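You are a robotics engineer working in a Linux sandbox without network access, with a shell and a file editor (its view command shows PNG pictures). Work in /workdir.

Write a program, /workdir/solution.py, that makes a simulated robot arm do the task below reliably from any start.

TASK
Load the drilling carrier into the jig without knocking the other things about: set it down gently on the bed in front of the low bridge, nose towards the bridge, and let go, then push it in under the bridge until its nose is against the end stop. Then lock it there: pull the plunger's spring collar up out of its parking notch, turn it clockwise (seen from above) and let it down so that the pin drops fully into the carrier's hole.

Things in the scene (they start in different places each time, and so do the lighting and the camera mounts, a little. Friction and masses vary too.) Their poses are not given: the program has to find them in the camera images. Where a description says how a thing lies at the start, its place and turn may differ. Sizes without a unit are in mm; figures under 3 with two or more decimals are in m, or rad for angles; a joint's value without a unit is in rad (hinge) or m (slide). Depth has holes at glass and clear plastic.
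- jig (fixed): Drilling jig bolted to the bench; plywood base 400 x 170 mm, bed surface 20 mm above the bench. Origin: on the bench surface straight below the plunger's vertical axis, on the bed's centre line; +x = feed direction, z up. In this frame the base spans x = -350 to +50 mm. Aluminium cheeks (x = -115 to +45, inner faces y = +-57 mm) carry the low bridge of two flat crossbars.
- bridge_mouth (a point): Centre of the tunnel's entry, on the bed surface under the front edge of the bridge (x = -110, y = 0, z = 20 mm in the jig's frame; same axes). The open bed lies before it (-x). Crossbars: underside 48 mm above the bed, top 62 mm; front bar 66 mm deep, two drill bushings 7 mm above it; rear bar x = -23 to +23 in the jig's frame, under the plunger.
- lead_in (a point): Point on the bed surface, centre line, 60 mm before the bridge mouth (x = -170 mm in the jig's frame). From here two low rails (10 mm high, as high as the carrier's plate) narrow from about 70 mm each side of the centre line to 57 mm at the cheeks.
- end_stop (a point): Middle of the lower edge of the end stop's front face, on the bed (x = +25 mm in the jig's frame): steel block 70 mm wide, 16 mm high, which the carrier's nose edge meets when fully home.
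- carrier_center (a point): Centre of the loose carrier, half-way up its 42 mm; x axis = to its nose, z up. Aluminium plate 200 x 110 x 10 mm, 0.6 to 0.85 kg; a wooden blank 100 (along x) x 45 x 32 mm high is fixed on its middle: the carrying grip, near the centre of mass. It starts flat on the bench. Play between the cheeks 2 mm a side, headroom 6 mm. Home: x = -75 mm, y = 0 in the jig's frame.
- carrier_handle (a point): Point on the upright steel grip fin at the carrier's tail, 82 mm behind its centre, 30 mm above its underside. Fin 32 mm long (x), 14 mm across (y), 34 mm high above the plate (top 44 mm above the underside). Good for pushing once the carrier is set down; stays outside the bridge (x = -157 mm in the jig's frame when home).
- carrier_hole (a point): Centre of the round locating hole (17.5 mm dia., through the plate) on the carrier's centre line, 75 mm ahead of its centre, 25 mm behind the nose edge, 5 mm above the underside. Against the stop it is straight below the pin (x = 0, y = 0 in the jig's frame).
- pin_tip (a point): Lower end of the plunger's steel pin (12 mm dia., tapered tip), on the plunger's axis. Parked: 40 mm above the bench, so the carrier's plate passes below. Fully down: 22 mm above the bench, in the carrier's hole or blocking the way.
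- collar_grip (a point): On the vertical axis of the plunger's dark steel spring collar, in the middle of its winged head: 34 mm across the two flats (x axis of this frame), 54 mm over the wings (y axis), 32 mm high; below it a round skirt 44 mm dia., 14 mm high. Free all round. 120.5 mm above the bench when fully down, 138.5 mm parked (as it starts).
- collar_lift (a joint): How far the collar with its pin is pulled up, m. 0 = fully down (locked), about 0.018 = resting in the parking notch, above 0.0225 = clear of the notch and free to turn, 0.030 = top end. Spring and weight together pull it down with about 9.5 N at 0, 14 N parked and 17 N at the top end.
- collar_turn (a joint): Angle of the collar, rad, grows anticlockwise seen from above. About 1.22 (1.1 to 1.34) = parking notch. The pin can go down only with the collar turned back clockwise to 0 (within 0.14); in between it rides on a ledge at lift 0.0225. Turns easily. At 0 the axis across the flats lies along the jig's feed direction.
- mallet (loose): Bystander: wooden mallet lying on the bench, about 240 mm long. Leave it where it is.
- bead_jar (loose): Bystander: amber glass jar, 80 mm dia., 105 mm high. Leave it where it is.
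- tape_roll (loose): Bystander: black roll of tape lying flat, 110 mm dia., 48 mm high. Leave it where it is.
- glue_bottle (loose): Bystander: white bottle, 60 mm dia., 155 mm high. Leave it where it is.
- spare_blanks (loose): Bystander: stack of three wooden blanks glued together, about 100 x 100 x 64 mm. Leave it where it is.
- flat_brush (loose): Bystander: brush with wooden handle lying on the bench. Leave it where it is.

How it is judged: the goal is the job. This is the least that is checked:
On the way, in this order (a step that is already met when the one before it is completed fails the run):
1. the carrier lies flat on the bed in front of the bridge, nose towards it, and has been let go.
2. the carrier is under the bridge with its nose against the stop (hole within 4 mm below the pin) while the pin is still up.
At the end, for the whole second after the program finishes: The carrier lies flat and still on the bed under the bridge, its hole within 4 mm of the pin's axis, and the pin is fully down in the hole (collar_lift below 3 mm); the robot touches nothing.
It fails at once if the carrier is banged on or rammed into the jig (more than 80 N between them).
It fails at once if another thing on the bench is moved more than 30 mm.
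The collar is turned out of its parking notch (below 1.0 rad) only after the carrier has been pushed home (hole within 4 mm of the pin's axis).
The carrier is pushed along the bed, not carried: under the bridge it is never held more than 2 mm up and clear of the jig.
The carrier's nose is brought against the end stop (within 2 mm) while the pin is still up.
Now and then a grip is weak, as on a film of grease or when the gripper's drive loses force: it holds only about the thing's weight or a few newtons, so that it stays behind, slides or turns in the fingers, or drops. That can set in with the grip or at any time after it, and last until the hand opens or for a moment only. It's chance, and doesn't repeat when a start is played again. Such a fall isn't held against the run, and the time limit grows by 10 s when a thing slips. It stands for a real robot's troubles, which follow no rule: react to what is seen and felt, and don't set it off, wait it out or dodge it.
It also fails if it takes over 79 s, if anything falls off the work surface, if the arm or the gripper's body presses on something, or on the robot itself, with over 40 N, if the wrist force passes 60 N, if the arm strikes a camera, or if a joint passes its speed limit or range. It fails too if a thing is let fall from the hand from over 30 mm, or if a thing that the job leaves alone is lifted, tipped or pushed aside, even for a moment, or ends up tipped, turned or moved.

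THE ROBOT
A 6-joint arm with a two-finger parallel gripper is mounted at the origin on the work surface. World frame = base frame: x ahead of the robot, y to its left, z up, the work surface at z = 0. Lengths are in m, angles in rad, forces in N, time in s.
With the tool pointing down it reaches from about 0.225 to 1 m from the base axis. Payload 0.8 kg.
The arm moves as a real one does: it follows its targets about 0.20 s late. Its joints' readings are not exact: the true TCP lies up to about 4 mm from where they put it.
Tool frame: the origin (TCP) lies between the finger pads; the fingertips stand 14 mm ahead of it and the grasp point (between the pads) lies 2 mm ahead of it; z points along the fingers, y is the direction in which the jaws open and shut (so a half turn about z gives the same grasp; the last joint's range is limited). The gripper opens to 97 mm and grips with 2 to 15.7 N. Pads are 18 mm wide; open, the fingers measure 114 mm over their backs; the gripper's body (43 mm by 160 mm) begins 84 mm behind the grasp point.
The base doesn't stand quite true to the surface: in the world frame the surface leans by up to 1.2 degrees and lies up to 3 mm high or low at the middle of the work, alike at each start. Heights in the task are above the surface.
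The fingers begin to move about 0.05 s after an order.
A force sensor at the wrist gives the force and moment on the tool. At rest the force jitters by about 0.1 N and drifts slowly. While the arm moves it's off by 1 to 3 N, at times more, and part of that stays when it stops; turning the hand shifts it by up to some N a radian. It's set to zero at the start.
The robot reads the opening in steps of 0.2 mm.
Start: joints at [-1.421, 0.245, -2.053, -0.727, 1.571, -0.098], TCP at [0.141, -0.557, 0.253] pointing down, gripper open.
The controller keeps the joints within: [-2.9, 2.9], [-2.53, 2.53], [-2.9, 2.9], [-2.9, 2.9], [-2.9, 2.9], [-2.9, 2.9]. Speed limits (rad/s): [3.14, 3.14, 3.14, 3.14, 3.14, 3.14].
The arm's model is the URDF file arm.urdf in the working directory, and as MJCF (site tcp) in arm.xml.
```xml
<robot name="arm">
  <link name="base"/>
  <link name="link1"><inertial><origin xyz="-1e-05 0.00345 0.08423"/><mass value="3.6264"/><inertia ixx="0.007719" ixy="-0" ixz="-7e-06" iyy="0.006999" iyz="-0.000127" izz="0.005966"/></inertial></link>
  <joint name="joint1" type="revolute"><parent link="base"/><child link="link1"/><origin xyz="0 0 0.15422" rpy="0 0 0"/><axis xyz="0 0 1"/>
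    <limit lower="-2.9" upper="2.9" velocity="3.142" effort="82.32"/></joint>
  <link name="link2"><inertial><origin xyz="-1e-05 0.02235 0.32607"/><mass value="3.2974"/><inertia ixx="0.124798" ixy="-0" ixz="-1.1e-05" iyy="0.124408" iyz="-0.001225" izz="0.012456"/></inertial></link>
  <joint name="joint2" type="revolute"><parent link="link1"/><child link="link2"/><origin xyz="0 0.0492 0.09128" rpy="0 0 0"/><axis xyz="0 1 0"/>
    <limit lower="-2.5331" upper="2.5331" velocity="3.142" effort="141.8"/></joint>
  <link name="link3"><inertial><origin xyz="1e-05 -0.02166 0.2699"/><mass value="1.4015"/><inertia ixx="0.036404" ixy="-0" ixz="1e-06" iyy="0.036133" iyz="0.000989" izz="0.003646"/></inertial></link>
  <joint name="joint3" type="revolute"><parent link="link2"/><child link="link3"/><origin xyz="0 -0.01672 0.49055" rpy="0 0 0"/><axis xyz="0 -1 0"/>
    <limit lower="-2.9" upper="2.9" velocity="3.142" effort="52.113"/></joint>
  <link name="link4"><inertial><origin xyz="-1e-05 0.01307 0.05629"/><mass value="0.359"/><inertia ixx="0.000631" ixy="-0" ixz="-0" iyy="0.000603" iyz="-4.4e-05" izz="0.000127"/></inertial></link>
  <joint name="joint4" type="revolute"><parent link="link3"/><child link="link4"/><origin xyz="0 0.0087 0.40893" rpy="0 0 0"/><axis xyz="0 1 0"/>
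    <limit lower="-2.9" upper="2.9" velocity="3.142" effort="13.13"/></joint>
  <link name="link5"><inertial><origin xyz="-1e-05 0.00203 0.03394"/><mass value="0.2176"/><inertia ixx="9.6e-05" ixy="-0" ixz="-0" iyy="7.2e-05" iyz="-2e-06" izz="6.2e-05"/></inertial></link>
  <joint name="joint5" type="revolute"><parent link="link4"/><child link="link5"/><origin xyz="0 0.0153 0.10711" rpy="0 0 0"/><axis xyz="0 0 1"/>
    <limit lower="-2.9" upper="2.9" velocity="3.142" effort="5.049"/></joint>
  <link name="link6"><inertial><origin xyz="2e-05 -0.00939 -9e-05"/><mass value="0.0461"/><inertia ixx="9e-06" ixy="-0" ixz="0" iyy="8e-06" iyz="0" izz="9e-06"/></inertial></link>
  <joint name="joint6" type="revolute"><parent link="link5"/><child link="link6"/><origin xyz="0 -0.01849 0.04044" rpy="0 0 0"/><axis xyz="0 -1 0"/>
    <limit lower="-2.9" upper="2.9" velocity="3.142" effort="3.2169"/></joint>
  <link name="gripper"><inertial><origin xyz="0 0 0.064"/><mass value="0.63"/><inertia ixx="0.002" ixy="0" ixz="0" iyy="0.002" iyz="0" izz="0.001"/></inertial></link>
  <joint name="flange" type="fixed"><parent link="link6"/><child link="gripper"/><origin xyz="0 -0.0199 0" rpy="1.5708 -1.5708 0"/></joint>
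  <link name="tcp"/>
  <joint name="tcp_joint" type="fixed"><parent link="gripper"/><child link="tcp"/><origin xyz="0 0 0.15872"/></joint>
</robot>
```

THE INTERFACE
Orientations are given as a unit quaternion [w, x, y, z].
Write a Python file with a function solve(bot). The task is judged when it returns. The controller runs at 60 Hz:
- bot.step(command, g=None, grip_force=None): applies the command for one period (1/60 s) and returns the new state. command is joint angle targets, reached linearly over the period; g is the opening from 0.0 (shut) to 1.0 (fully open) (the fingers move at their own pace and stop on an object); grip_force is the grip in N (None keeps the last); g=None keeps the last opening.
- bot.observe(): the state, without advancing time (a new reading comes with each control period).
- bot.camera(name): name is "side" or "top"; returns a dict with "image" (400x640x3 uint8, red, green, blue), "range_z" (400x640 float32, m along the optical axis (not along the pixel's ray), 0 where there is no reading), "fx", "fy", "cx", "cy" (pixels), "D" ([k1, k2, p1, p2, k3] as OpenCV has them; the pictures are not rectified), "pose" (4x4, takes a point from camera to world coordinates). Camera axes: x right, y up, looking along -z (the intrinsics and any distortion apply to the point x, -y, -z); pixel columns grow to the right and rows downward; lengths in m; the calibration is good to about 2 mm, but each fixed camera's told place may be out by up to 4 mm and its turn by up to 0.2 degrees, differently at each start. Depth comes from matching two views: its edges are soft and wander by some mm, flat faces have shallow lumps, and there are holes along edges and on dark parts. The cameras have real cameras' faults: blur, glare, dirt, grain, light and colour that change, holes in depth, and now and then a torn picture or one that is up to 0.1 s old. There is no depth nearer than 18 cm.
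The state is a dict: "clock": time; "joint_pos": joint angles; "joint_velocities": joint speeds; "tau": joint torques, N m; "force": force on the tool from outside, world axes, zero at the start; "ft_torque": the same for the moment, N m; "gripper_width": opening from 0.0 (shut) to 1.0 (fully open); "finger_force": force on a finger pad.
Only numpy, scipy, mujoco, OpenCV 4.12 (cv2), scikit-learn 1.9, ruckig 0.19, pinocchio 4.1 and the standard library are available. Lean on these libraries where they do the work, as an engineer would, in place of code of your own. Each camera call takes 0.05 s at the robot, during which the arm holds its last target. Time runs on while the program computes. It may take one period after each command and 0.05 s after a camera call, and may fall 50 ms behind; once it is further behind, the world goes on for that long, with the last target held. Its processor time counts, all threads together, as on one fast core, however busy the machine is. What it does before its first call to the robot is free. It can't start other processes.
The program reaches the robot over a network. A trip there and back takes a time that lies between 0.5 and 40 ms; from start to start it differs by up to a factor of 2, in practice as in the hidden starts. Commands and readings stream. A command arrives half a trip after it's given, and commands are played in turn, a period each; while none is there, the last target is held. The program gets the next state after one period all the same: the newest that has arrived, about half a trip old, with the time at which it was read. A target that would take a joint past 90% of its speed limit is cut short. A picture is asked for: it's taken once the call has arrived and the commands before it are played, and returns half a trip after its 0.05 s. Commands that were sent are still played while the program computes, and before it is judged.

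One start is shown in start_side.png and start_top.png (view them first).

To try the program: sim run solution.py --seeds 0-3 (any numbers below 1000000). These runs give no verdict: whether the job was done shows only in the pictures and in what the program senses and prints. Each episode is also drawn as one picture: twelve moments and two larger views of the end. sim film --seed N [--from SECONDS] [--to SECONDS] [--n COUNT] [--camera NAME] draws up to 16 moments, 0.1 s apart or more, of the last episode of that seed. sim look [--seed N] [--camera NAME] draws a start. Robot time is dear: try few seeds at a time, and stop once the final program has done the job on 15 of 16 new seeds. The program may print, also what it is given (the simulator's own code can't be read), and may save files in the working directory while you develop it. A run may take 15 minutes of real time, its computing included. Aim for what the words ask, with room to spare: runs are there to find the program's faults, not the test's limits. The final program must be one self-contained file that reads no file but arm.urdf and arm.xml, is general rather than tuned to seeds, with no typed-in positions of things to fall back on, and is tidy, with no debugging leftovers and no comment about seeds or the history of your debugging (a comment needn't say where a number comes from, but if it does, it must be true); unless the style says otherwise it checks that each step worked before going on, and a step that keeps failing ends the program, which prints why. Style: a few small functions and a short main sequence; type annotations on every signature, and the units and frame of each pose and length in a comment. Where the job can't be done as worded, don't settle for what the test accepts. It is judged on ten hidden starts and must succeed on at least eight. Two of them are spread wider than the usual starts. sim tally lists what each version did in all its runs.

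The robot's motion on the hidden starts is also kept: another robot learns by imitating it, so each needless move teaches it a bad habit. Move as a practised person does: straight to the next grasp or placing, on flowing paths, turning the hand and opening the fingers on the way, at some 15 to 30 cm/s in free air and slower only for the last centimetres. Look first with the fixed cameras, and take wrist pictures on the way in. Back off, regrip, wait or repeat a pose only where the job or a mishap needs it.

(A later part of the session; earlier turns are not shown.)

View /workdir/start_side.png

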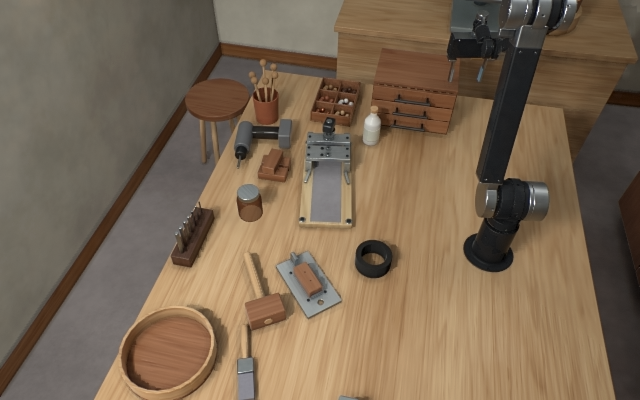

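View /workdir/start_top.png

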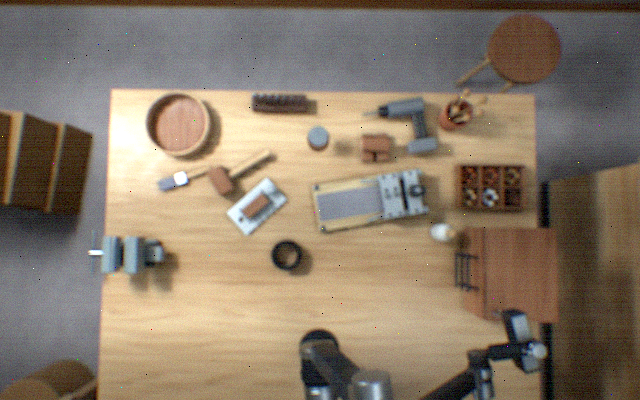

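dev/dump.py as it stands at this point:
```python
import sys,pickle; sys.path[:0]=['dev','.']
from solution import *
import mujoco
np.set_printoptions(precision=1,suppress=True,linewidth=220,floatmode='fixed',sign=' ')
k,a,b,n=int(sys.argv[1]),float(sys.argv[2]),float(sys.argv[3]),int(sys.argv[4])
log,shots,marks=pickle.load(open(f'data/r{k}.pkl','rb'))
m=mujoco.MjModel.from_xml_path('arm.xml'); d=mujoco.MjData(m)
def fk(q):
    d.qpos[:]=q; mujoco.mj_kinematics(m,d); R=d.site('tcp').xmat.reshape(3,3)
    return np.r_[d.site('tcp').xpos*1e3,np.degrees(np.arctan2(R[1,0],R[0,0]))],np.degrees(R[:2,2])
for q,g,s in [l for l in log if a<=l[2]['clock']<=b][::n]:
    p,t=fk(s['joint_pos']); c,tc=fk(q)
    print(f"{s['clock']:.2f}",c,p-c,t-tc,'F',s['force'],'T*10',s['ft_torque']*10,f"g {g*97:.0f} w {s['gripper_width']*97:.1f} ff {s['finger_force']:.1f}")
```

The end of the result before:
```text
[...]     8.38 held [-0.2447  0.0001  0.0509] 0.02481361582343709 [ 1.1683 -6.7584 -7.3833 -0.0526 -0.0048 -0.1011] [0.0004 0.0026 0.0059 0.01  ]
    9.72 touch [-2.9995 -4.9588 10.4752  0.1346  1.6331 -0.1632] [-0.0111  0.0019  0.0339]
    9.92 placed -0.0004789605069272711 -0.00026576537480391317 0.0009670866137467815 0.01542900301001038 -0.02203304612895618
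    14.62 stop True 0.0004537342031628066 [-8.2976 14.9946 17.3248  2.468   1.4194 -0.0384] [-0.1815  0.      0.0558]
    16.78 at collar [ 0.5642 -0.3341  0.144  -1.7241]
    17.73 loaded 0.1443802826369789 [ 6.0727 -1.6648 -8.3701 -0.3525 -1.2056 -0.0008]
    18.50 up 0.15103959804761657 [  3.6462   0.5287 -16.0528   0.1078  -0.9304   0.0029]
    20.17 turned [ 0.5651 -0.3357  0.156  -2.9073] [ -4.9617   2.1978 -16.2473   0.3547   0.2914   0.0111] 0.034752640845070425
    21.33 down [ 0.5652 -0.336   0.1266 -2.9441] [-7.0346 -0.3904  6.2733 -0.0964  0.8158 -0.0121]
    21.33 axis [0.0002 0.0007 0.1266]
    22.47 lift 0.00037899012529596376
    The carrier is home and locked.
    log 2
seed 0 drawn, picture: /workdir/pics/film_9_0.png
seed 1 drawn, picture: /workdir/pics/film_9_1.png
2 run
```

View /workdir/pics/film_9_1.png

```bash
cd /workdir; python dev/dump.py 2 4.5 15.3 8;echo; python dev/dump.py 2 16.4 21.8 6
```

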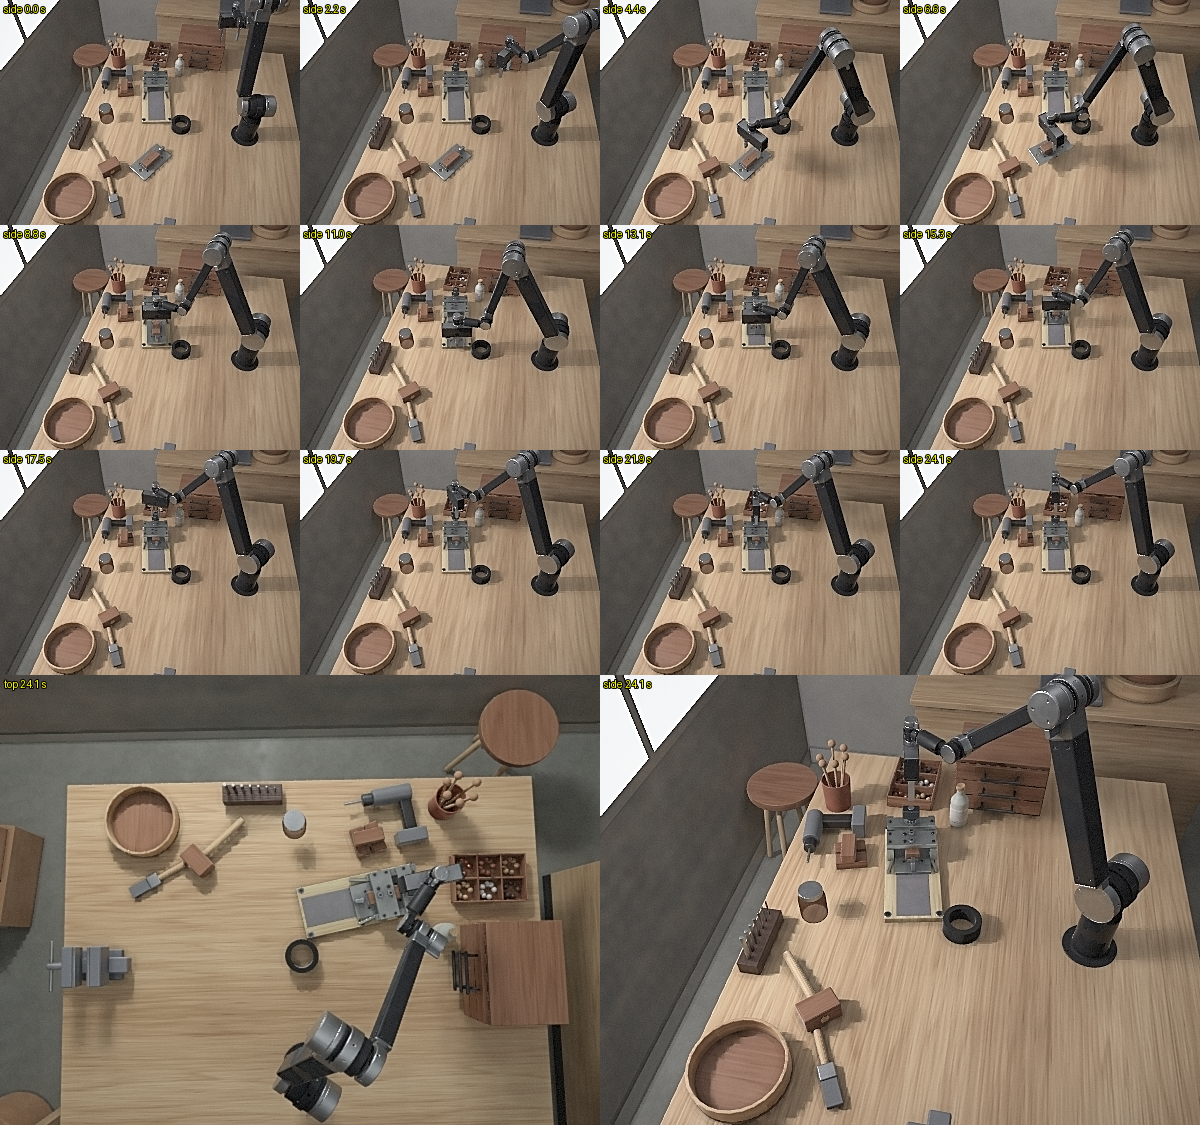

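```text
4.50 [ 477.7  262.1   41.5   56.7] [-2.6 -2.7 39.7 -0.3] [ 0.2 -0.1] F [-1.5  7.9  0.9] T*10 [ 0.5  0.0  1.1] g 78 w 78.0 ff 0.0
4.63 [ 477.6  262.0   33.9   56.7] [-1.7 -1.5 25.7 -0.1] [ 0.2 -0.1] F [ 0.6  7.0 -0.2] T*10 [ 0.3  0.1  1.0] g 78 w 78.0 ff 0.0
4.77 [ 477.6  262.0   33.5   56.7] [-2.0 -1.4 10.9 -0.1] [ 0.1 -0.1] F [-1.1  6.4 -0.2] T*10 [ 0.5 -0.0  1.0] g 78 w 78.0 ff 0.0
4.90 [ 477.6  262.0   33.5   56.7] [-2.0 -1.2  3.7 -0.0] [-0.1 -0.1] F [-1.6  6.9 -0.1] T*10 [ 0.3  0.2  1.0] g 78 w 78.0 ff 0.0
5.03 [ 477.6  262.0   33.5   56.7] [-0.7 -0.4  1.7 -0.0] [ 0.0 -0.0] F [-1.7  6.7  0.2] T*10 [ 0.3  0.2  1.0] g 0 w 78.0 ff 0.0
5.17 [ 477.6  262.0   33.5   56.7] [-0.2 -0.2  0.9 -0.0] [ 0.0 -0.0] F [-1.6  6.8  0.2] T*10 [ 0.3  0.0  1.1] g 0 w 65.4 ff 0.0
5.30 [ 477.6  262.0   33.5   56.7] [-0.1 -0.1  0.4 -0.0] [ 0.0 -0.0] F [-1.6  7.2  0.0] T*10 [ 0.6 -0.2  1.1] g 0 w 46.0 ff 0.3
5.43 [ 477.6  262.0   33.5   56.7] [ 0.0 -0.1  0.4  0.0] [ 0.0 -0.0] F [-2.3  5.7  3.1] T*10 [-1.6  2.5  0.9] g 0 w 45.1 ff 12.5
5.57 [ 477.6  262.0   34.5   56.7] [ 0.0 -0.1 -0.6  0.0] [ 0.0 -0.0] F [-2.3  5.7  3.2] T*10 [-1.6  2.5  0.9] g 0 w 45.1 ff 15.7
5.70 [ 477.7  262.1   45.1   56.7] [ -0.1  -0.2 -11.2   0.0] [ 0.0 -0.0] F [-2.3  5.6  3.1] T*10 [-1.6  2.5  0.7] g 0 w 45.1 ff 15.7
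5.83 [ 477.9  262.3   64.5   56.7] [ -2.1  -0.8 -29.7   0.0] [-0.6 -0.2] F [-2.4  6.8 -8.3] T*10 [ 1.3  0.3  1.0] g 0 w 45.1 ff 15.7
5.97 [ 478.1  262.5   84.5   56.7] [ -2.2  -0.9 -35.4   0.0] [-0.6 -0.2] F [-3.1  6.6 -8.3] T*10 [ 1.0  0.1  1.0] g 0 w 45.1 ff 15.7
6.10 [ 478.3  262.1  101.5   56.5] [ -2.7  -0.7 -33.4   0.2] [-0.5 -0.2] F [-2.1  7.1 -7.3] T*10 [ 0.4  0.4  1.1] g 0 w 45.1 ff 15.7
6.23 [ 479.1  254.3  107.0   53.5] [ -3.4   7.2 -20.6   3.2] [-0.5 -0.1] F [-2.1  8.0 -6.6] T*10 [ 0.4 -0.1  1.0] g 0 w 45.1 ff 15.7
6.37 [ 481.1  234.3  107.2   45.7] [-4.7 26.1 -7.8  9.4] [-0.2 -0.0] F [-2.8  8.1 -7.9] T*10 [ 1.3  1.2  1.2] g 0 w 45.1 ff 15.7
6.50 [ 483.9  206.1  107.4   34.8] [-1.8 43.7 -0.7 15.2] [ 0.3  0.2] F [-0.2  7.0 -7.6] T*10 [ 1.9 -0.7  1.2] g 0 w 45.1 ff 15.7
6.63 [ 486.8  177.2  107.6   23.6] [-2.9 50.0 -0.3 17.8] [ 0.0  0.1] F [-0.6  5.8 -7.0] T*10 [ 0.6  0.3  1.1] g 0 w 45.1 ff 15.7
6.77 [ 489.7  148.2  107.9   12.3] [-2.8 51.9 -0.2 18.7] [-0.0  0.1] F [-0.6  5.6 -6.8] T*10 [ 0.6  0.0  1.1] g 0 w 45.1 ff 15.7
6.90 [ 492.6  119.3  108.1    1.1] [-2.5 52.4 -0.0 19.0] [-0.0  0.1] F [ 0.6  5.4 -8.3] T*10 [ 0.3 -0.0  1.0] g 0 w 45.1 ff 15.7
7.03 [495.5  90.4 108.3 -10.1] [-2.2 52.4  0.0 19.0] [-0.0  0.1] F [ 1.2  5.4 -6.9] T*10 [ 0.3  0.0  0.9] g 0 w 45.1 ff 15.7
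7.17 [498.4  61.4 108.5 -21.4] [-1.9 52.3  0.0 19.1] [-0.0  0.1] F [ 0.1  6.8 -7.7] T*10 [ 0.4 -0.1  0.9] g 0 w 45.1 ff 15.7
7.30 [501.3  32.5 108.7 -32.6] [-1.7 52.2  0.1 19.1] [ 0.0  0.1] F [ 1.2  1.2 -8.3] T*10 [ 0.2 -0.1  0.6] g 0 w 45.1 ff 15.7
7.43 [504.2   3.6 108.9 -43.8] [-1.5 52.1  0.1 19.1] [ 0.0  0.1] F [ 1.7  2.8 -6.5] T*10 [ 0.2 -0.1  0.5] g 0 w 45.1 ff 15.7
7.57 [507.0 -25.4 109.1 -55.1] [-2.0 52.0 -0.1 19.1] [ 0.0  0.1] F [ 0.4  1.0 -8.0] T*10 [ 0.1 -0.5  0.4] g 0 w 45.1 ff 15.7
7.70 [509.9 -53.9 109.3 -66.2] [-4.1 51.8 -0.3 18.9] [-0.0  0.1] F [ 0.3  0.2 -6.5] T*10 [-0.1 -0.1  0.3] g 0 w 45.1 ff 15.7
7.83 [512.1 -75.6 109.2 -74.6] [-4.3 45.0  1.1 16.2] [ 0.0  0.1] F [-1.4  2.3 -4.9] T*10 [-0.2  0.1  0.1] g 0 w 45.1 ff 15.7
7.97 [512.9 -85.2 102.1 -78.3] [-1.6 29.3 10.4 10.4] [ 0.3  0.0] F [ 1.3  0.9 -6.3] T*10 [-1.0 -0.3 -0.0] g 0 w 45.1 ff 15.7
8.10 [512.9 -86.2  88.5 -78.6] [-0.4 13.9 20.5  4.5] [ 0.2  0.0] F [-1.3 -0.1 -6.3] T*10 [-0.9  0.5 -0.2] g 0 w 45.1 ff 15.7
8.23 [512.8 -86.3  81.3 -78.6] [  0.4   6.5  17.9   1.7] [ 0.3  0.0] F [-0.4  0.5 -7.8] T*10 [-0.2 -0.2 -0.1] g 0 w 45.1 ff 15.7
8.37 [512.8 -86.3  81.0 -78.6] [ 0.4  3.0  6.9  0.6] [ 0.0  0.1] F [-0.6 -0.0 -7.4] T*10 [-0.2  0.1  0.0] g 0 w 45.1 ff 15.7
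8.58 [512.8 -85.7  79.5 -78.6] [ 0.8  0.1  2.7  0.1] [ 0.0  0.0] F [-0.2  0.2 -7.4] T*10 [-0.0  0.0 -0.2] g 0 w 45.1 ff 15.7
8.72 [512.5 -82.7  71.4 -78.6] [ 1.5 -3.3 10.0  0.0] [ 0.2 -0.0] F [-0.4 -0.1 -7.1] T*10 [ 0.1  0.2 -0.1] g 0 w 45.1 ff 15.7
8.85 [512.4 -80.6  64.9 -78.6] [ 2.6 -5.7 12.1 -0.2] [ 0.3 -0.1] F [ 0.0 -0.8 -6.8] T*10 [-0.0 -0.1 -0.1] g 0 w 45.1 ff 15.7
8.98 [512.3 -80.6  62.7 -78.6] [ 2.2 -4.9  7.3 -0.3] [ 0.2 -0.1] F [-0.2 -0.5 -7.5] T*10 [-0.1 -0.2 -0.2] g 0 w 45.1 ff 15.7
9.12 [512.3 -80.6  60.7 -78.6] [ 0.6 -2.5  4.2 -0.2] [ 0.0 -0.0] F [-0.5 -0.1 -7.2] T*10 [ 0.1  0.1 -0.1] g 0 w 45.1 ff 15.7
9.25 [512.3 -80.6  58.7 -78.6] [ 0.4 -1.2  3.7 -0.1] [ 0.0 -0.0] F [ 0.2  0.1 -6.9] T*10 [ 0.2  0.0  0.1] g 0 w 45.1 ff 15.7
9.38 [512.3 -80.6  56.7 -78.6] [ 0.4 -0.5  3.6 -0.0] [ 0.0 -0.0] F [-0.7 -0.1 -7.2] T*10 [ 0.0  0.0  0.1] g 0 w 45.1 ff 15.7
9.52 [512.3 -80.6  54.7 -78.6] [ 0.2 -0.1  3.4 -0.0] [ 0.0 -0.0] F [-0.3 -0.1 -7.2] T*10 [ 0.0 -0.0  0.0] g 0 w 45.1 ff 15.7
9.65 [512.3 -80.6  53.4 -78.6] [ 0.7 -0.3  3.6 -0.0] [ 0.2 -0.1] F [-3.2  1.4  5.6] T*10 [ 1.3 13.7 -0.8] g 0 w 45.1 ff 15.7
9.78 [512.3 -80.6  55.2 -78.6] [ 1.5 -0.6  1.6 -0.0] [ 0.4 -0.2] F [-5.7  1.9 13.3] T*10 [ 1.8 17.9 -0.8] g 66 w 45.1 ff 15.8
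9.92 [512.3 -80.6  55.2 -78.6] [ 1.4 -0.5  1.1 -0.0] [ 0.3 -0.1] F [-0.3  0.1 -0.0] T*10 [ 0.1  0.1  0.1] g 66 w 57.7 ff 0.0
10.13 [511.8 -78.3  55.3 -78.6] [ 1.4 -2.7  0.6 -0.0] [ 0.2 -0.1] F [-0.0 -0.0  0.2] T*10 [-0.0  0.0  0.0] g 66 w 65.9 ff 0.0
10.27 [509.2 -64.3  55.7 -78.6] [  4.0 -15.4   0.1  -0.0] [ 0.2 -0.1] F [ 0.7 -0.8  1.0] T*10 [-0.2 -0.1 -0.1] g 66 w 65.9 ff 0.0
10.40 [504.6 -39.7  56.3 -78.6] [  5.6 -31.4  -2.3  -0.1] [-0.2  0.0] F [ 0.4 -0.6 -0.4] T*10 [-0.3  0.0  0.1] g 66 w 65.9 ff 0.0
10.53 [499.6 -13.5  57.1 -78.6] [  6.1 -39.1  -4.8  -0.1] [-0.5  0.1] F [ 0.0 -1.1 -0.7] T*10 [-0.0 -0.1 -0.1] g 66 w 65.9 ff 0.0
10.67 [494.9  11.7  57.8 -78.6] [  6.5 -40.4  -4.7  -0.0] [-0.5  0.1] F [-0.9 -0.3  0.1] T*10 [ 0.1 -0.0  0.1] g 66 w 65.9 ff 0.0
10.80 [491.9  27.4  58.2 -78.6] [  4.8 -31.2  -4.3   0.1] [-0.5  0.0] F [-1.4  1.9 -0.5] T*10 [ 0.2 -0.0 -0.0] g 66 w 65.9 ff 0.0
10.93 [491.3  30.6  58.3 -78.6] [  1.6 -14.4  -3.6   0.1] [-0.4  0.0] F [ 0.2  1.0  1.1] T*10 [ 0.4  0.1  0.0] g 66 w 65.9 ff 0.0
11.07 [491.3  30.6  58.3 -78.6] [ 0.2 -4.3 -1.9  0.1] [-0.2  0.0] F [-1.0  0.4  0.7] T*10 [ 0.2  0.0  0.0] g 0 w 65.9 ff 0.0
11.20 [491.3  30.6  58.3 -78.6] [ 0.0 -1.3 -0.8  0.0] [-0.1 -0.0] F [-0.1  0.1  0.3] T*10 [ 0.1 -0.0 -0.0] g 0 w 55.6 ff 0.0
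11.33 [491.3  30.6  58.3 -78.6] [ 0.0 -0.6 -0.3 -0.0] [-0.0 -0.0] F [-0.2  0.1  0.1] T*10 [-0.0 -0.0 -0.1] g 0 w 36.4 ff 0.0
11.47 [491.3  30.6  58.3 -78.6] [ 0.0 -0.4 -0.1 -0.0] [-0.0 -0.0] F [ 0.1 -0.2 -0.1] T*10 [-0.0 -0.0  0.1] g 0 w 16.7 ff 0.0
11.60 [491.4  30.3  58.3 -78.6] [-0.0  0.1 -0.1 -0.0] [-0.0 -0.0] F [-0.2 -0.1  0.1] T*10 [ 0.0  0.1 -0.0] g 0 w 1.7 ff 0.0
11.73 [492.4  25.3  58.3 -78.6] [-1.1  5.1 -0.1 -0.0] [-0.0 -0.0] F [-0.0 -0.2 -0.0] T*10 [ 0.1  0.0 -0.1] g 0 w 0.4 ff 0.0
11.87 [493.7  18.8  58.3 -78.6] [-2.3 11.3 -0.1  0.2] [-0.0  0.0] F [-0.4  0.1  0.5] T*10 [ 0.3  0.1 -0.0] g 0 w 0.4 ff 0.0
12.00 [495.0  12.2  58.4 -78.6] [-3.4 12.8 -0.1  0.2] [-0.0  0.0] F [ 0.8 -0.6 -0.4] T*10 [ 0.2 -0.1  0.1] g 0 w 0.4 ff 0.0
12.13 [496.2   6.1  58.4 -78.6] [-4.4 13.0 -0.3  0.2] [-0.1  0.3] F [-0.5  4.7  3.7] T*10 [ 7.3  0.9 -0.0] g 0 w 0.4 ff 2.1
12.27 [497.6  -0.7  58.5 -78.6] [-4.4 12.6 -0.3  0.1] [-0.1  0.2] F [-0.4  2.5 -1.7] T*10 [ 3.3  0.5 -0.1] g 0 w 0.4 ff 0.9
12.40 [500.6 -15.4  58.6 -78.6] [-5.2 19.6  0.2  0.0] [-0.1  0.1] F [-0.3  1.5 -1.1] T*10 [ 3.7  0.9 -0.2] g 0 w 0.4 ff 0.9
12.53 [503.7 -31.1  58.7 -78.6] [-5.0 23.9  1.1  0.0] [ 0.1  0.0] F [-0.9  1.5 -0.9] T*10 [ 3.5  0.8 -0.2] g 0 w 0.4 ff 0.9
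12.67 [506.9 -46.8  58.7 -78.6] [-4.4 25.0  2.0 -0.0] [ 0.2 -0.0] F [-0.0  1.4  0.1] T*10 [ 3.3  0.8 -0.1] g 0 w 0.4 ff 0.9
12.80 [510.0 -62.5  58.8 -78.6] [-3.7 25.5  1.9 -0.0] [ 0.3 -0.0] F [-0.7  3.0  4.0] T*10 [ 5.8  1.4 -0.1] g 0 w 0.4 ff 1.7
12.93 [513.2 -78.2  58.9 -78.6] [-3.9 25.8  1.1  0.0] [ 0.2  0.0] F [ 0.6  3.7  4.6] T*10 [ 5.7  1.1 -0.2] g 0 w 0.4 ff 1.7
13.07 [516.3 -93.9  59.0 -78.6] [-4.5 25.8  0.4  0.0] [ 0.1  0.0] F [-0.8  3.5  3.7] T*10 [ 5.8  0.9 -0.1] g 0 w 0.4 ff 1.7
13.20 [ 519.5 -109.6   59.1  -78.6] [-4.8 25.7  0.1  0.0] [ 0.0  0.0] F [-0.7  3.6  4.5] T*10 [ 5.7  0.9  0.1] g 0 w 0.4 ff 1.6
13.33 [ 522.6 -125.2   59.2  -78.6] [-4.9 25.7 -0.1 -0.0] [ 0.0  0.0] F [ 0.3  3.7  3.3] T*10 [ 5.8  1.2 -0.0] g 0 w 0.4 ff 1.6
13.47 [ 525.7 -140.5   59.3  -78.6] [-4.8 25.3 -0.1 -0.0] [ 0.0  0.0] F [-1.3  2.2  4.3] T*10 [ 5.9  1.1  0.0] g 0 w 0.4 ff 1.7
13.60 [ 527.4 -148.9   59.4  -78.6] [-3.5 18.2 -0.2 -0.0] [-0.0 -0.0] F [-0.9  1.9  2.8] T*10 [ 5.2  0.8  0.1] g 0 w 0.4 ff 1.5
13.73 [ 527.9 -151.2   59.4  -78.6] [-1.7  8.6 -0.1 -0.1] [ 0.0 -0.0] F [-0.4  2.8  3.2] T*10 [ 5.1  0.7 -0.0] g 0 w 0.4 ff 1.5
13.87 [ 528.3 -153.2   59.4  -78.6] [-1.0  4.7 -0.1 -0.0] [-0.0 -0.0] F [-0.3  3.1  3.4] T*10 [ 5.7  0.9  0.0] g 0 w 0.4 ff 1.6
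14.00 [ 528.6 -155.1   59.4  -78.6] [-0.8  3.8 -0.0  0.0] [-0.0 -0.0] F [-0.7  3.1  3.7] T*10 [ 5.6  1.1 -0.1] g 0 w 0.4 ff 1.7
14.13 [ 529.0 -157.1   59.4  -78.6] [-0.8  3.5 -0.0  0.0] [-0.0 -0.0] F [-0.7  3.4  3.7] T*10 [ 5.8  1.0 -0.0] g 0 w 0.4 ff 1.7
14.27 [ 529.4 -159.1   59.4  -78.6] [-0.7  3.4 -0.0  0.0] [-0.0 -0.0] F [-0.7  3.1  3.9] T*10 [ 5.7  1.1 -0.1] g 0 w 0.4 ff 1.7
14.40 [ 529.8 -161.0   59.5  -78.6] [-0.8  4.1 -0.1  0.0] [-0.0  0.1] F [-3.8  8.6 10.0] T*10 [14.7  6.4 -0.3] g 0 w 0.4 ff 4.5
14.53 [ 530.2 -163.0   59.5  -78.6] [-1.2  6.0 -0.2  0.1] [-0.0  0.3] F [-6.2 12.6 13.8] T*10 [21.1 10.6 -0.5] g 0 w 0.6 ff 6.6
14.67 [ 529.8 -160.7   59.5  -78.6] [-0.7  3.6 -0.3  0.2] [-0.0  0.4] F [-7.7 15.4 16.8] T*10 [25.8 13.7 -0.6] g 70 w 0.6 ff 8.2
14.80 [ 528.9 -156.4   62.8  -78.6] [ 0.6 -0.6 -4.0  0.2] [-0.0  0.5] F [  1.4  12.5   3.5] T*10 [22.2 -1.6 -0.9] g 70 w 10.7 ff 6.0
14.93 [ 527.4 -148.1   70.6  -78.6] [  1.6 -11.2 -11.8   0.1] [-0.3 -0.1] F [-0.1  0.3 -0.1] T*10 [ 0.4 -0.1 -0.0] g 70 w 29.9 ff 0.0
15.07 [ 526.9 -145.1   85.0  -78.6] [  2.2 -12.6 -21.7  -0.3] [-0.2 -0.1] F [ 0.2 -0.2  0.5] T*10 [-0.0 -0.3 -0.0] g 70 w 49.8 ff 0.0
15.20 [ 527.2 -145.2  105.0  -78.7] [  0.7  -6.5 -29.4  -0.2] [-0.2 -0.1] F [-0.7 -0.8 -1.7] T*10 [ 0.2  0.2 -0.0] g 70 w 67.3 ff 0.0

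16.40 [ 566.4 -330.7  149.5  -98.7] [  3.9  30.5   6.6   0.1] [-0.0 -0.0] F [-1.3  0.2  0.4] T*10 [-0.1 -0.0 -0.2] g 70 w 70.1 ff 0.0
16.50 [ 565.8 -334.5  148.6  -98.7] [  2.4  19.5   3.9   0.0] [-0.1  0.0] F [-1.8 -1.3 -0.4] T*10 [-0.3 -0.1 -0.0] g 70 w 70.1 ff 0.0
16.60 [ 565.7 -334.8  148.5  -98.7] [ 0.8  9.1  1.4 -0.1] [-0.1  0.1] F [-1.5 -0.9 -0.5] T*10 [-0.1  0.2 -0.1] g 70 w 70.1 ff 0.0
16.70 [ 565.7 -334.8  148.5  -98.7] [-0.0  3.7  0.2 -0.1] [-0.1  0.1] F [-1.2 -0.6 -0.1] T*10 [-0.1 -0.0 -0.0] g 70 w 70.1 ff 0.0
16.80 [ 565.7 -334.8  148.5  -98.7] [-0.2  1.6 -0.0 -0.0] [-0.1  0.1] F [-1.2 -0.6 -0.0] T*10 [-0.1 -0.1 -0.1] g 0 w 70.1 ff 0.0
16.90 [ 565.7 -334.8  148.5  -98.7] [-0.2  0.9 -0.0 -0.0] [-0.1  0.1] F [-1.1 -0.6 -0.0] T*10 [-0.1  0.1 -0.1] g 0 w 67.6 ff 0.0
17.00 [ 565.7 -334.8  148.5  -98.7] [-0.1  0.6 -0.0  0.0] [-0.1  0.0] F [-1.3 -0.5  0.2] T*10 [-0.1 -0.0 -0.2] g 0 w 55.0 ff 0.0
17.10 [ 565.7 -334.8  148.5  -98.7] [-0.1  0.5 -0.1  0.0] [-0.1  0.0] F [-1.4 -0.4 -0.0] T*10 [ 0.1  0.1 -0.2] g 0 w 40.6 ff 0.0
17.20 [ 565.7 -334.8  148.5  -98.7] [ 0.1  0.5 -0.0  0.0] [-0.0  0.1] F [-2.2  1.1  0.2] T*10 [ 2.7  1.8 -0.1] g 0 w 35.1 ff 7.7
17.30 [ 565.7 -334.8  148.5  -98.7] [ 0.2  0.5  0.0  0.0] [ 0.0  0.1] F [-1.4  1.3 -0.3] T*10 [ 2.7  0.3  0.2] g 0 w 35.1 ff 14.1
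17.40 [ 565.7 -334.7  151.0  -98.7] [ 0.1  0.4 -2.5  0.0] [ 0.0  0.1] F [-1.2  1.2 -0.3] T*10 [ 2.9  0.3  0.1] g 0 w 35.1 ff 15.1
17.50 [ 565.8 -334.7  153.5  -98.7] [ 0.1  0.4 -5.0  0.0] [ 0.0  0.1] F [-1.2  1.3 -0.4] T*10 [ 2.8  0.4  0.0] g 0 w 35.1 ff 15.1
17.60 [ 565.8 -334.6  156.0  -98.7] [ 0.1  0.4 -7.5  0.0] [-0.1  0.1] F [-0.5  0.7 -0.4] T*10 [ 1.8 -1.9  0.0] g 0 w 35.1 ff 15.1
17.70 [ 565.8 -334.6  158.5  -98.7] [ 0.0  0.4 -9.8  0.0] [-0.2  0.2] F [ 4.3 -1.8 -7.7] T*10 [ -3.1 -11.1   0.0] g 0 w 35.1 ff 15.2
17.80 [ 566.4 -334.7  160.6  -98.7] [ -0.9   0.8 -11.1   0.0] [-0.3  0.3] F [  8.6  -4.4 -14.8] T*10 [ -7.4 -18.8  -0.0] g 0 w 34.9 ff 15.3
17.90 [ 567.5 -334.9  162.2  -98.7] [ -2.0   1.1 -11.0   0.0] [-0.4  0.4] F [  9.2  -4.0 -15.0] T*10 [ -7.2 -19.0   0.1] g 0 w 34.9 ff 15.3
18.00 [ 568.6 -335.2  163.4  -98.7] [ -3.0   1.3 -10.7   0.0] [-0.5  0.4] F [  8.0  -3.7 -15.3] T*10 [ -5.7 -18.1  -0.0] g 0 w 34.9 ff 15.3
18.10 [ 569.5 -335.3  164.3  -98.7] [ -3.8   1.4 -10.6   0.0] [-0.5  0.5] F [  7.1  -3.0 -15.6] T*10 [ -4.7 -16.2   0.0] g 0 w 34.9 ff 15.3
18.20 [ 570.3 -335.4  165.1  -98.7] [ -4.5   1.4 -10.8   0.0] [-0.6  0.6] F [  5.9  -2.3 -15.6] T*10 [ -3.1 -14.4  -0.1] g 0 w 34.9 ff 15.3
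18.30 [ 571.0 -335.4  165.7  -98.7] [ -5.1   1.4 -11.1   0.0] [-0.7  0.7] F [  4.7  -1.4 -15.9] T*10 [ -1.7 -12.8  -0.1] g 0 w 34.9 ff 15.3
18.40 [ 571.6 -335.4  166.3  -98.7] [ -5.6   1.3 -11.4   0.0] [-0.8  0.7] F [  3.8  -1.1 -15.9] T*10 [ -0.6 -11.3  -0.3] g 0 w 34.9 ff 15.3
18.50 [ 572.0 -335.4  166.8  -98.7] [ -5.8   1.2 -11.2  -0.0] [-0.9  0.7] F [  1.3   0.5 -16.0] T*10 [ 2.0 -7.9  0.0] g 0 w 34.9 ff 15.3
18.60 [ 572.1 -335.4  167.0  -99.1] [-5.7  1.0 -9.3  0.2] [-0.8  0.7] F [ -1.8   2.6 -16.8] T*10 [ 5.6 -1.3 -0.2] g 0 w 34.9 ff 15.2
18.70 [ 572.1 -335.1  166.7 -101.3] [-5.5  0.6 -6.8  2.3] [-0.7  0.6] F [ -4.3   3.8 -17.0] T*10 [ 9.2  4.3 -0.2] g 0 w 34.9 ff 15.3
18.80 [ 571.9 -334.8  166.1 -106.0] [-5.2  0.4 -5.2  6.1] [-0.7  0.6] F [ -5.5   3.9 -17.1] T*10 [ 8.2  6.7 -0.1] g 0 w 34.9 ff 15.3
18.90 [ 571.5 -334.4  165.3 -111.7] [-4.9  0.0 -4.3  9.4] [-0.7  0.5] F [ -5.7   2.8 -16.7] T*10 [ 7.5  6.5 -0.1] g 0 w 34.9 ff 15.3
19.00 [ 571.2 -334.2  164.5 -117.5] [-4.5 -0.2 -3.5 11.1] [-0.7  0.5] F [ -6.2   3.3 -17.9] T*10 [ 6.7  5.9 -0.1] g 0 w 34.9 ff 15.3
19.10 [ 570.8 -333.9  163.7 -123.2] [-4.1 -0.4 -2.7 11.9] [-0.7  0.5] F [ -5.8   2.7 -17.8] T*10 [ 6.2  4.9 -0.2] g 0 w 34.9 ff 15.3
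19.20 [ 570.5 -333.8  162.9 -128.9] [-3.7 -0.6 -1.9 12.2] [-0.7  0.5] F [ -7.3   2.4 -19.0] T*10 [ 6.8  6.2 -0.2] g 0 w 34.9 ff 15.2
19.30 [ 570.0 -333.6  162.1 -134.7] [-3.1 -0.9 -1.0 12.4] [-0.6  0.5] F [ -7.7   2.9 -21.6] T*10 [ 7.3  7.4 -0.4] g 0 w 34.8 ff 15.3
19.40 [ 569.5 -333.4  161.3 -140.4] [-2.5 -1.2 -0.1 12.4] [-0.6  0.4] F [ -8.0   2.7 -22.8] T*10 [ 8.1  8.4 -0.3] g 0 w 34.8 ff 15.3
19.50 [ 568.8 -333.1  160.5 -146.1] [-1.8 -1.5  0.7 12.4] [-0.5  0.4] F [ -9.1   4.4 -20.0] T*10 [ 8.3  9.6 -0.2] g 0 w 34.8 ff 15.3
19.60 [ 568.0 -332.7  159.6 -151.9] [-1.1 -1.9  1.5 12.5] [-0.4  0.3] F [-10.2   3.8 -17.6] T*10 [ 9.0 10.3 -0.3] g 0 w 34.8 ff 15.3
19.70 [ 567.1 -332.4  158.8 -157.6] [-0.2 -2.3  2.3 12.5] [-0.3  0.2] F [-11.0   3.3 -15.7] T*10 [ 9.2 10.9 -0.2] g 0 w 34.8 ff 15.3
19.80 [ 566.2 -332.1  158.0 -163.1] [ 0.6 -2.5  2.9 12.3] [-0.2  0.2] F [ -7.6   2.4 -16.4] T*10 [ 8.0  9.0 -0.2] g 0 w 34.8 ff 15.3
19.90 [ 565.6 -331.9  157.3 -167.1] [ 1.1 -2.7  3.6 10.6] [-0.1  0.1] F [ -8.4   3.0 -16.4] T*10 [ 6.4  7.1 -0.2] g 0 w 34.8 ff 15.3
20.00 [ 565.0 -331.7  156.5 -168.5] [ 1.6 -2.8  4.2  7.0] [-0.1  0.0] F [ -7.5   1.8 -16.2] T*10 [ 5.2  5.2  0.0] g 0 w 34.8 ff 15.3
20.10 [ 564.5 -331.6  155.8 -168.6] [ 2.1 -2.8  4.7  3.5] [ 0.0 -0.0] F [ -6.9   2.2 -16.5] T*10 [ 4.5  4.0 -0.1] g 0 w 34.8 ff 15.3
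20.20 [ 564.0 -331.5  155.3 -168.6] [ 2.5 -2.9  5.2  1.5] [ 0.1 -0.1] F [ -5.9   1.8 -15.8] T*10 [ 3.3  2.8  0.0] g 0 w 34.8 ff 15.4
20.30 [ 563.7 -331.5  153.3 -168.6] [ 2.6 -2.8  7.0  0.6] [ 0.3 -0.2] F [ -3.7  -0.5 -16.5] T*10 [ 1.3 -0.9  0.2] g 0 w 34.8 ff 15.4
20.40 [ 563.7 -331.5  149.3 -168.6] [ 2.5 -2.7 10.8  0.2] [ 0.4 -0.3] F [ -2.1  -1.8 -16.5] T*10 [-1.1 -3.9  0.1] g 0 w 34.8 ff 15.4
20.50 [ 563.6 -331.5  145.3 -168.6] [ 2.4 -2.6 13.0  0.0] [ 0.5 -0.4] F [ -0.4  -2.6 -15.7] T*10 [-2.8 -6.3  0.3] g 0 w 34.8 ff 15.4
20.60 [ 563.6 -331.6  141.3 -168.6] [ 2.5 -2.5 13.5 -0.0] [ 0.5 -0.4] F [ -1.4  -3.3 -14.9] T*10 [-2.8 -5.3  0.4] g 0 w 34.8 ff 15.4
20.70 [ 563.5 -331.8  137.3 -168.6] [ 2.5 -2.3 13.9 -0.0] [ 0.5 -0.4] F [ -1.1  -2.7 -13.1] T*10 [-2.5 -3.8  0.2] g 0 w 34.8 ff 15.4
20.80 [ 563.5 -331.9  133.3 -168.6] [ 2.5 -2.3 14.1 -0.0] [ 0.5 -0.4] F [ -2.3  -2.9 -12.6] T*10 [-1.8 -3.3  0.2] g 0 w 34.8 ff 15.4
20.90 [ 563.5 -332.0  129.5 -168.6] [ 2.6 -2.4 13.7 -0.0] [ 0.5 -0.4] F [ -2.9  -4.6 -10.0] T*10 [-4.8 -3.5  0.1] g 0 w 34.8 ff 15.5
21.00 [ 563.4 -332.3  127.4 -168.6] [ 2.7 -2.4 11.6 -0.0] [ 0.5 -0.5] F [-3.4 -2.4 -5.2] T*10 [-4.8 -1.4  0.3] g 0 w 34.8 ff 16.1
21.10 [ 563.4 -332.4  125.9 -168.6] [ 2.7 -2.4  9.6 -0.0] [ 0.5 -0.5] F [-3.3 -3.7 -4.4] T*10 [-7.1 -1.9  0.0] g 0 w 34.8 ff 15.6
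21.20 [ 563.3 -332.7  124.4 -168.6] [ 2.8 -2.2  8.5 -0.0] [ 0.5 -0.5] F [-3.9 -3.8 -3.1] T*10 [-7.9 -1.3  0.2] g 0 w 34.8 ff 15.6
21.30 [ 563.3 -332.7  125.0 -168.6] [ 3.0 -2.3  6.3 -0.0] [ 0.5 -0.5] F [-8.2 -1.0  5.8] T*10 [-1.4  8.0 -0.5] g 0 w 34.8 ff 15.6
21.40 [ 563.2 -332.6  125.9 -168.6] [ 3.1 -2.4  5.3 -0.0] [ 0.5 -0.6] F [-10.6   0.9  11.3] T*10 [ 2.9 12.6 -0.5] g 62 w 34.8 ff 15.6
21.50 [ 563.2 -332.6  125.9 -168.6] [ 2.4 -1.4  3.8 -0.0] [ 0.4 -0.4] F [-5.6  1.2 -0.3] T*10 [ 0.3  0.2 -0.0] g 62 w 42.8 ff 0.0
21.60 [ 563.2 -332.6  126.2 -168.6] [ 1.6 -0.7  2.0 -0.0] [ 0.3 -0.3] F [-5.8  0.7  0.1] T*10 [ 0.1  0.3 -0.1] g 62 w 56.7 ff 0.0
21.70 [ 563.4 -332.7  130.5 -168.6] [ 0.9 -0.2 -3.2 -0.0] [ 0.2 -0.2] F [-5.3  0.9  0.5] T*10 [ 0.1  0.2 -0.2] g 62 w 61.4 ff 0.0
21.80 [ 563.8 -332.9  142.4 -168.6] [ -0.2   0.6 -15.9  -0.0] [-0.0 -0.0] F [-4.9  1.3  0.7] T*10 [ 0.1  0.3 -0.2] g 62 w 62.0 ff 0.0
```

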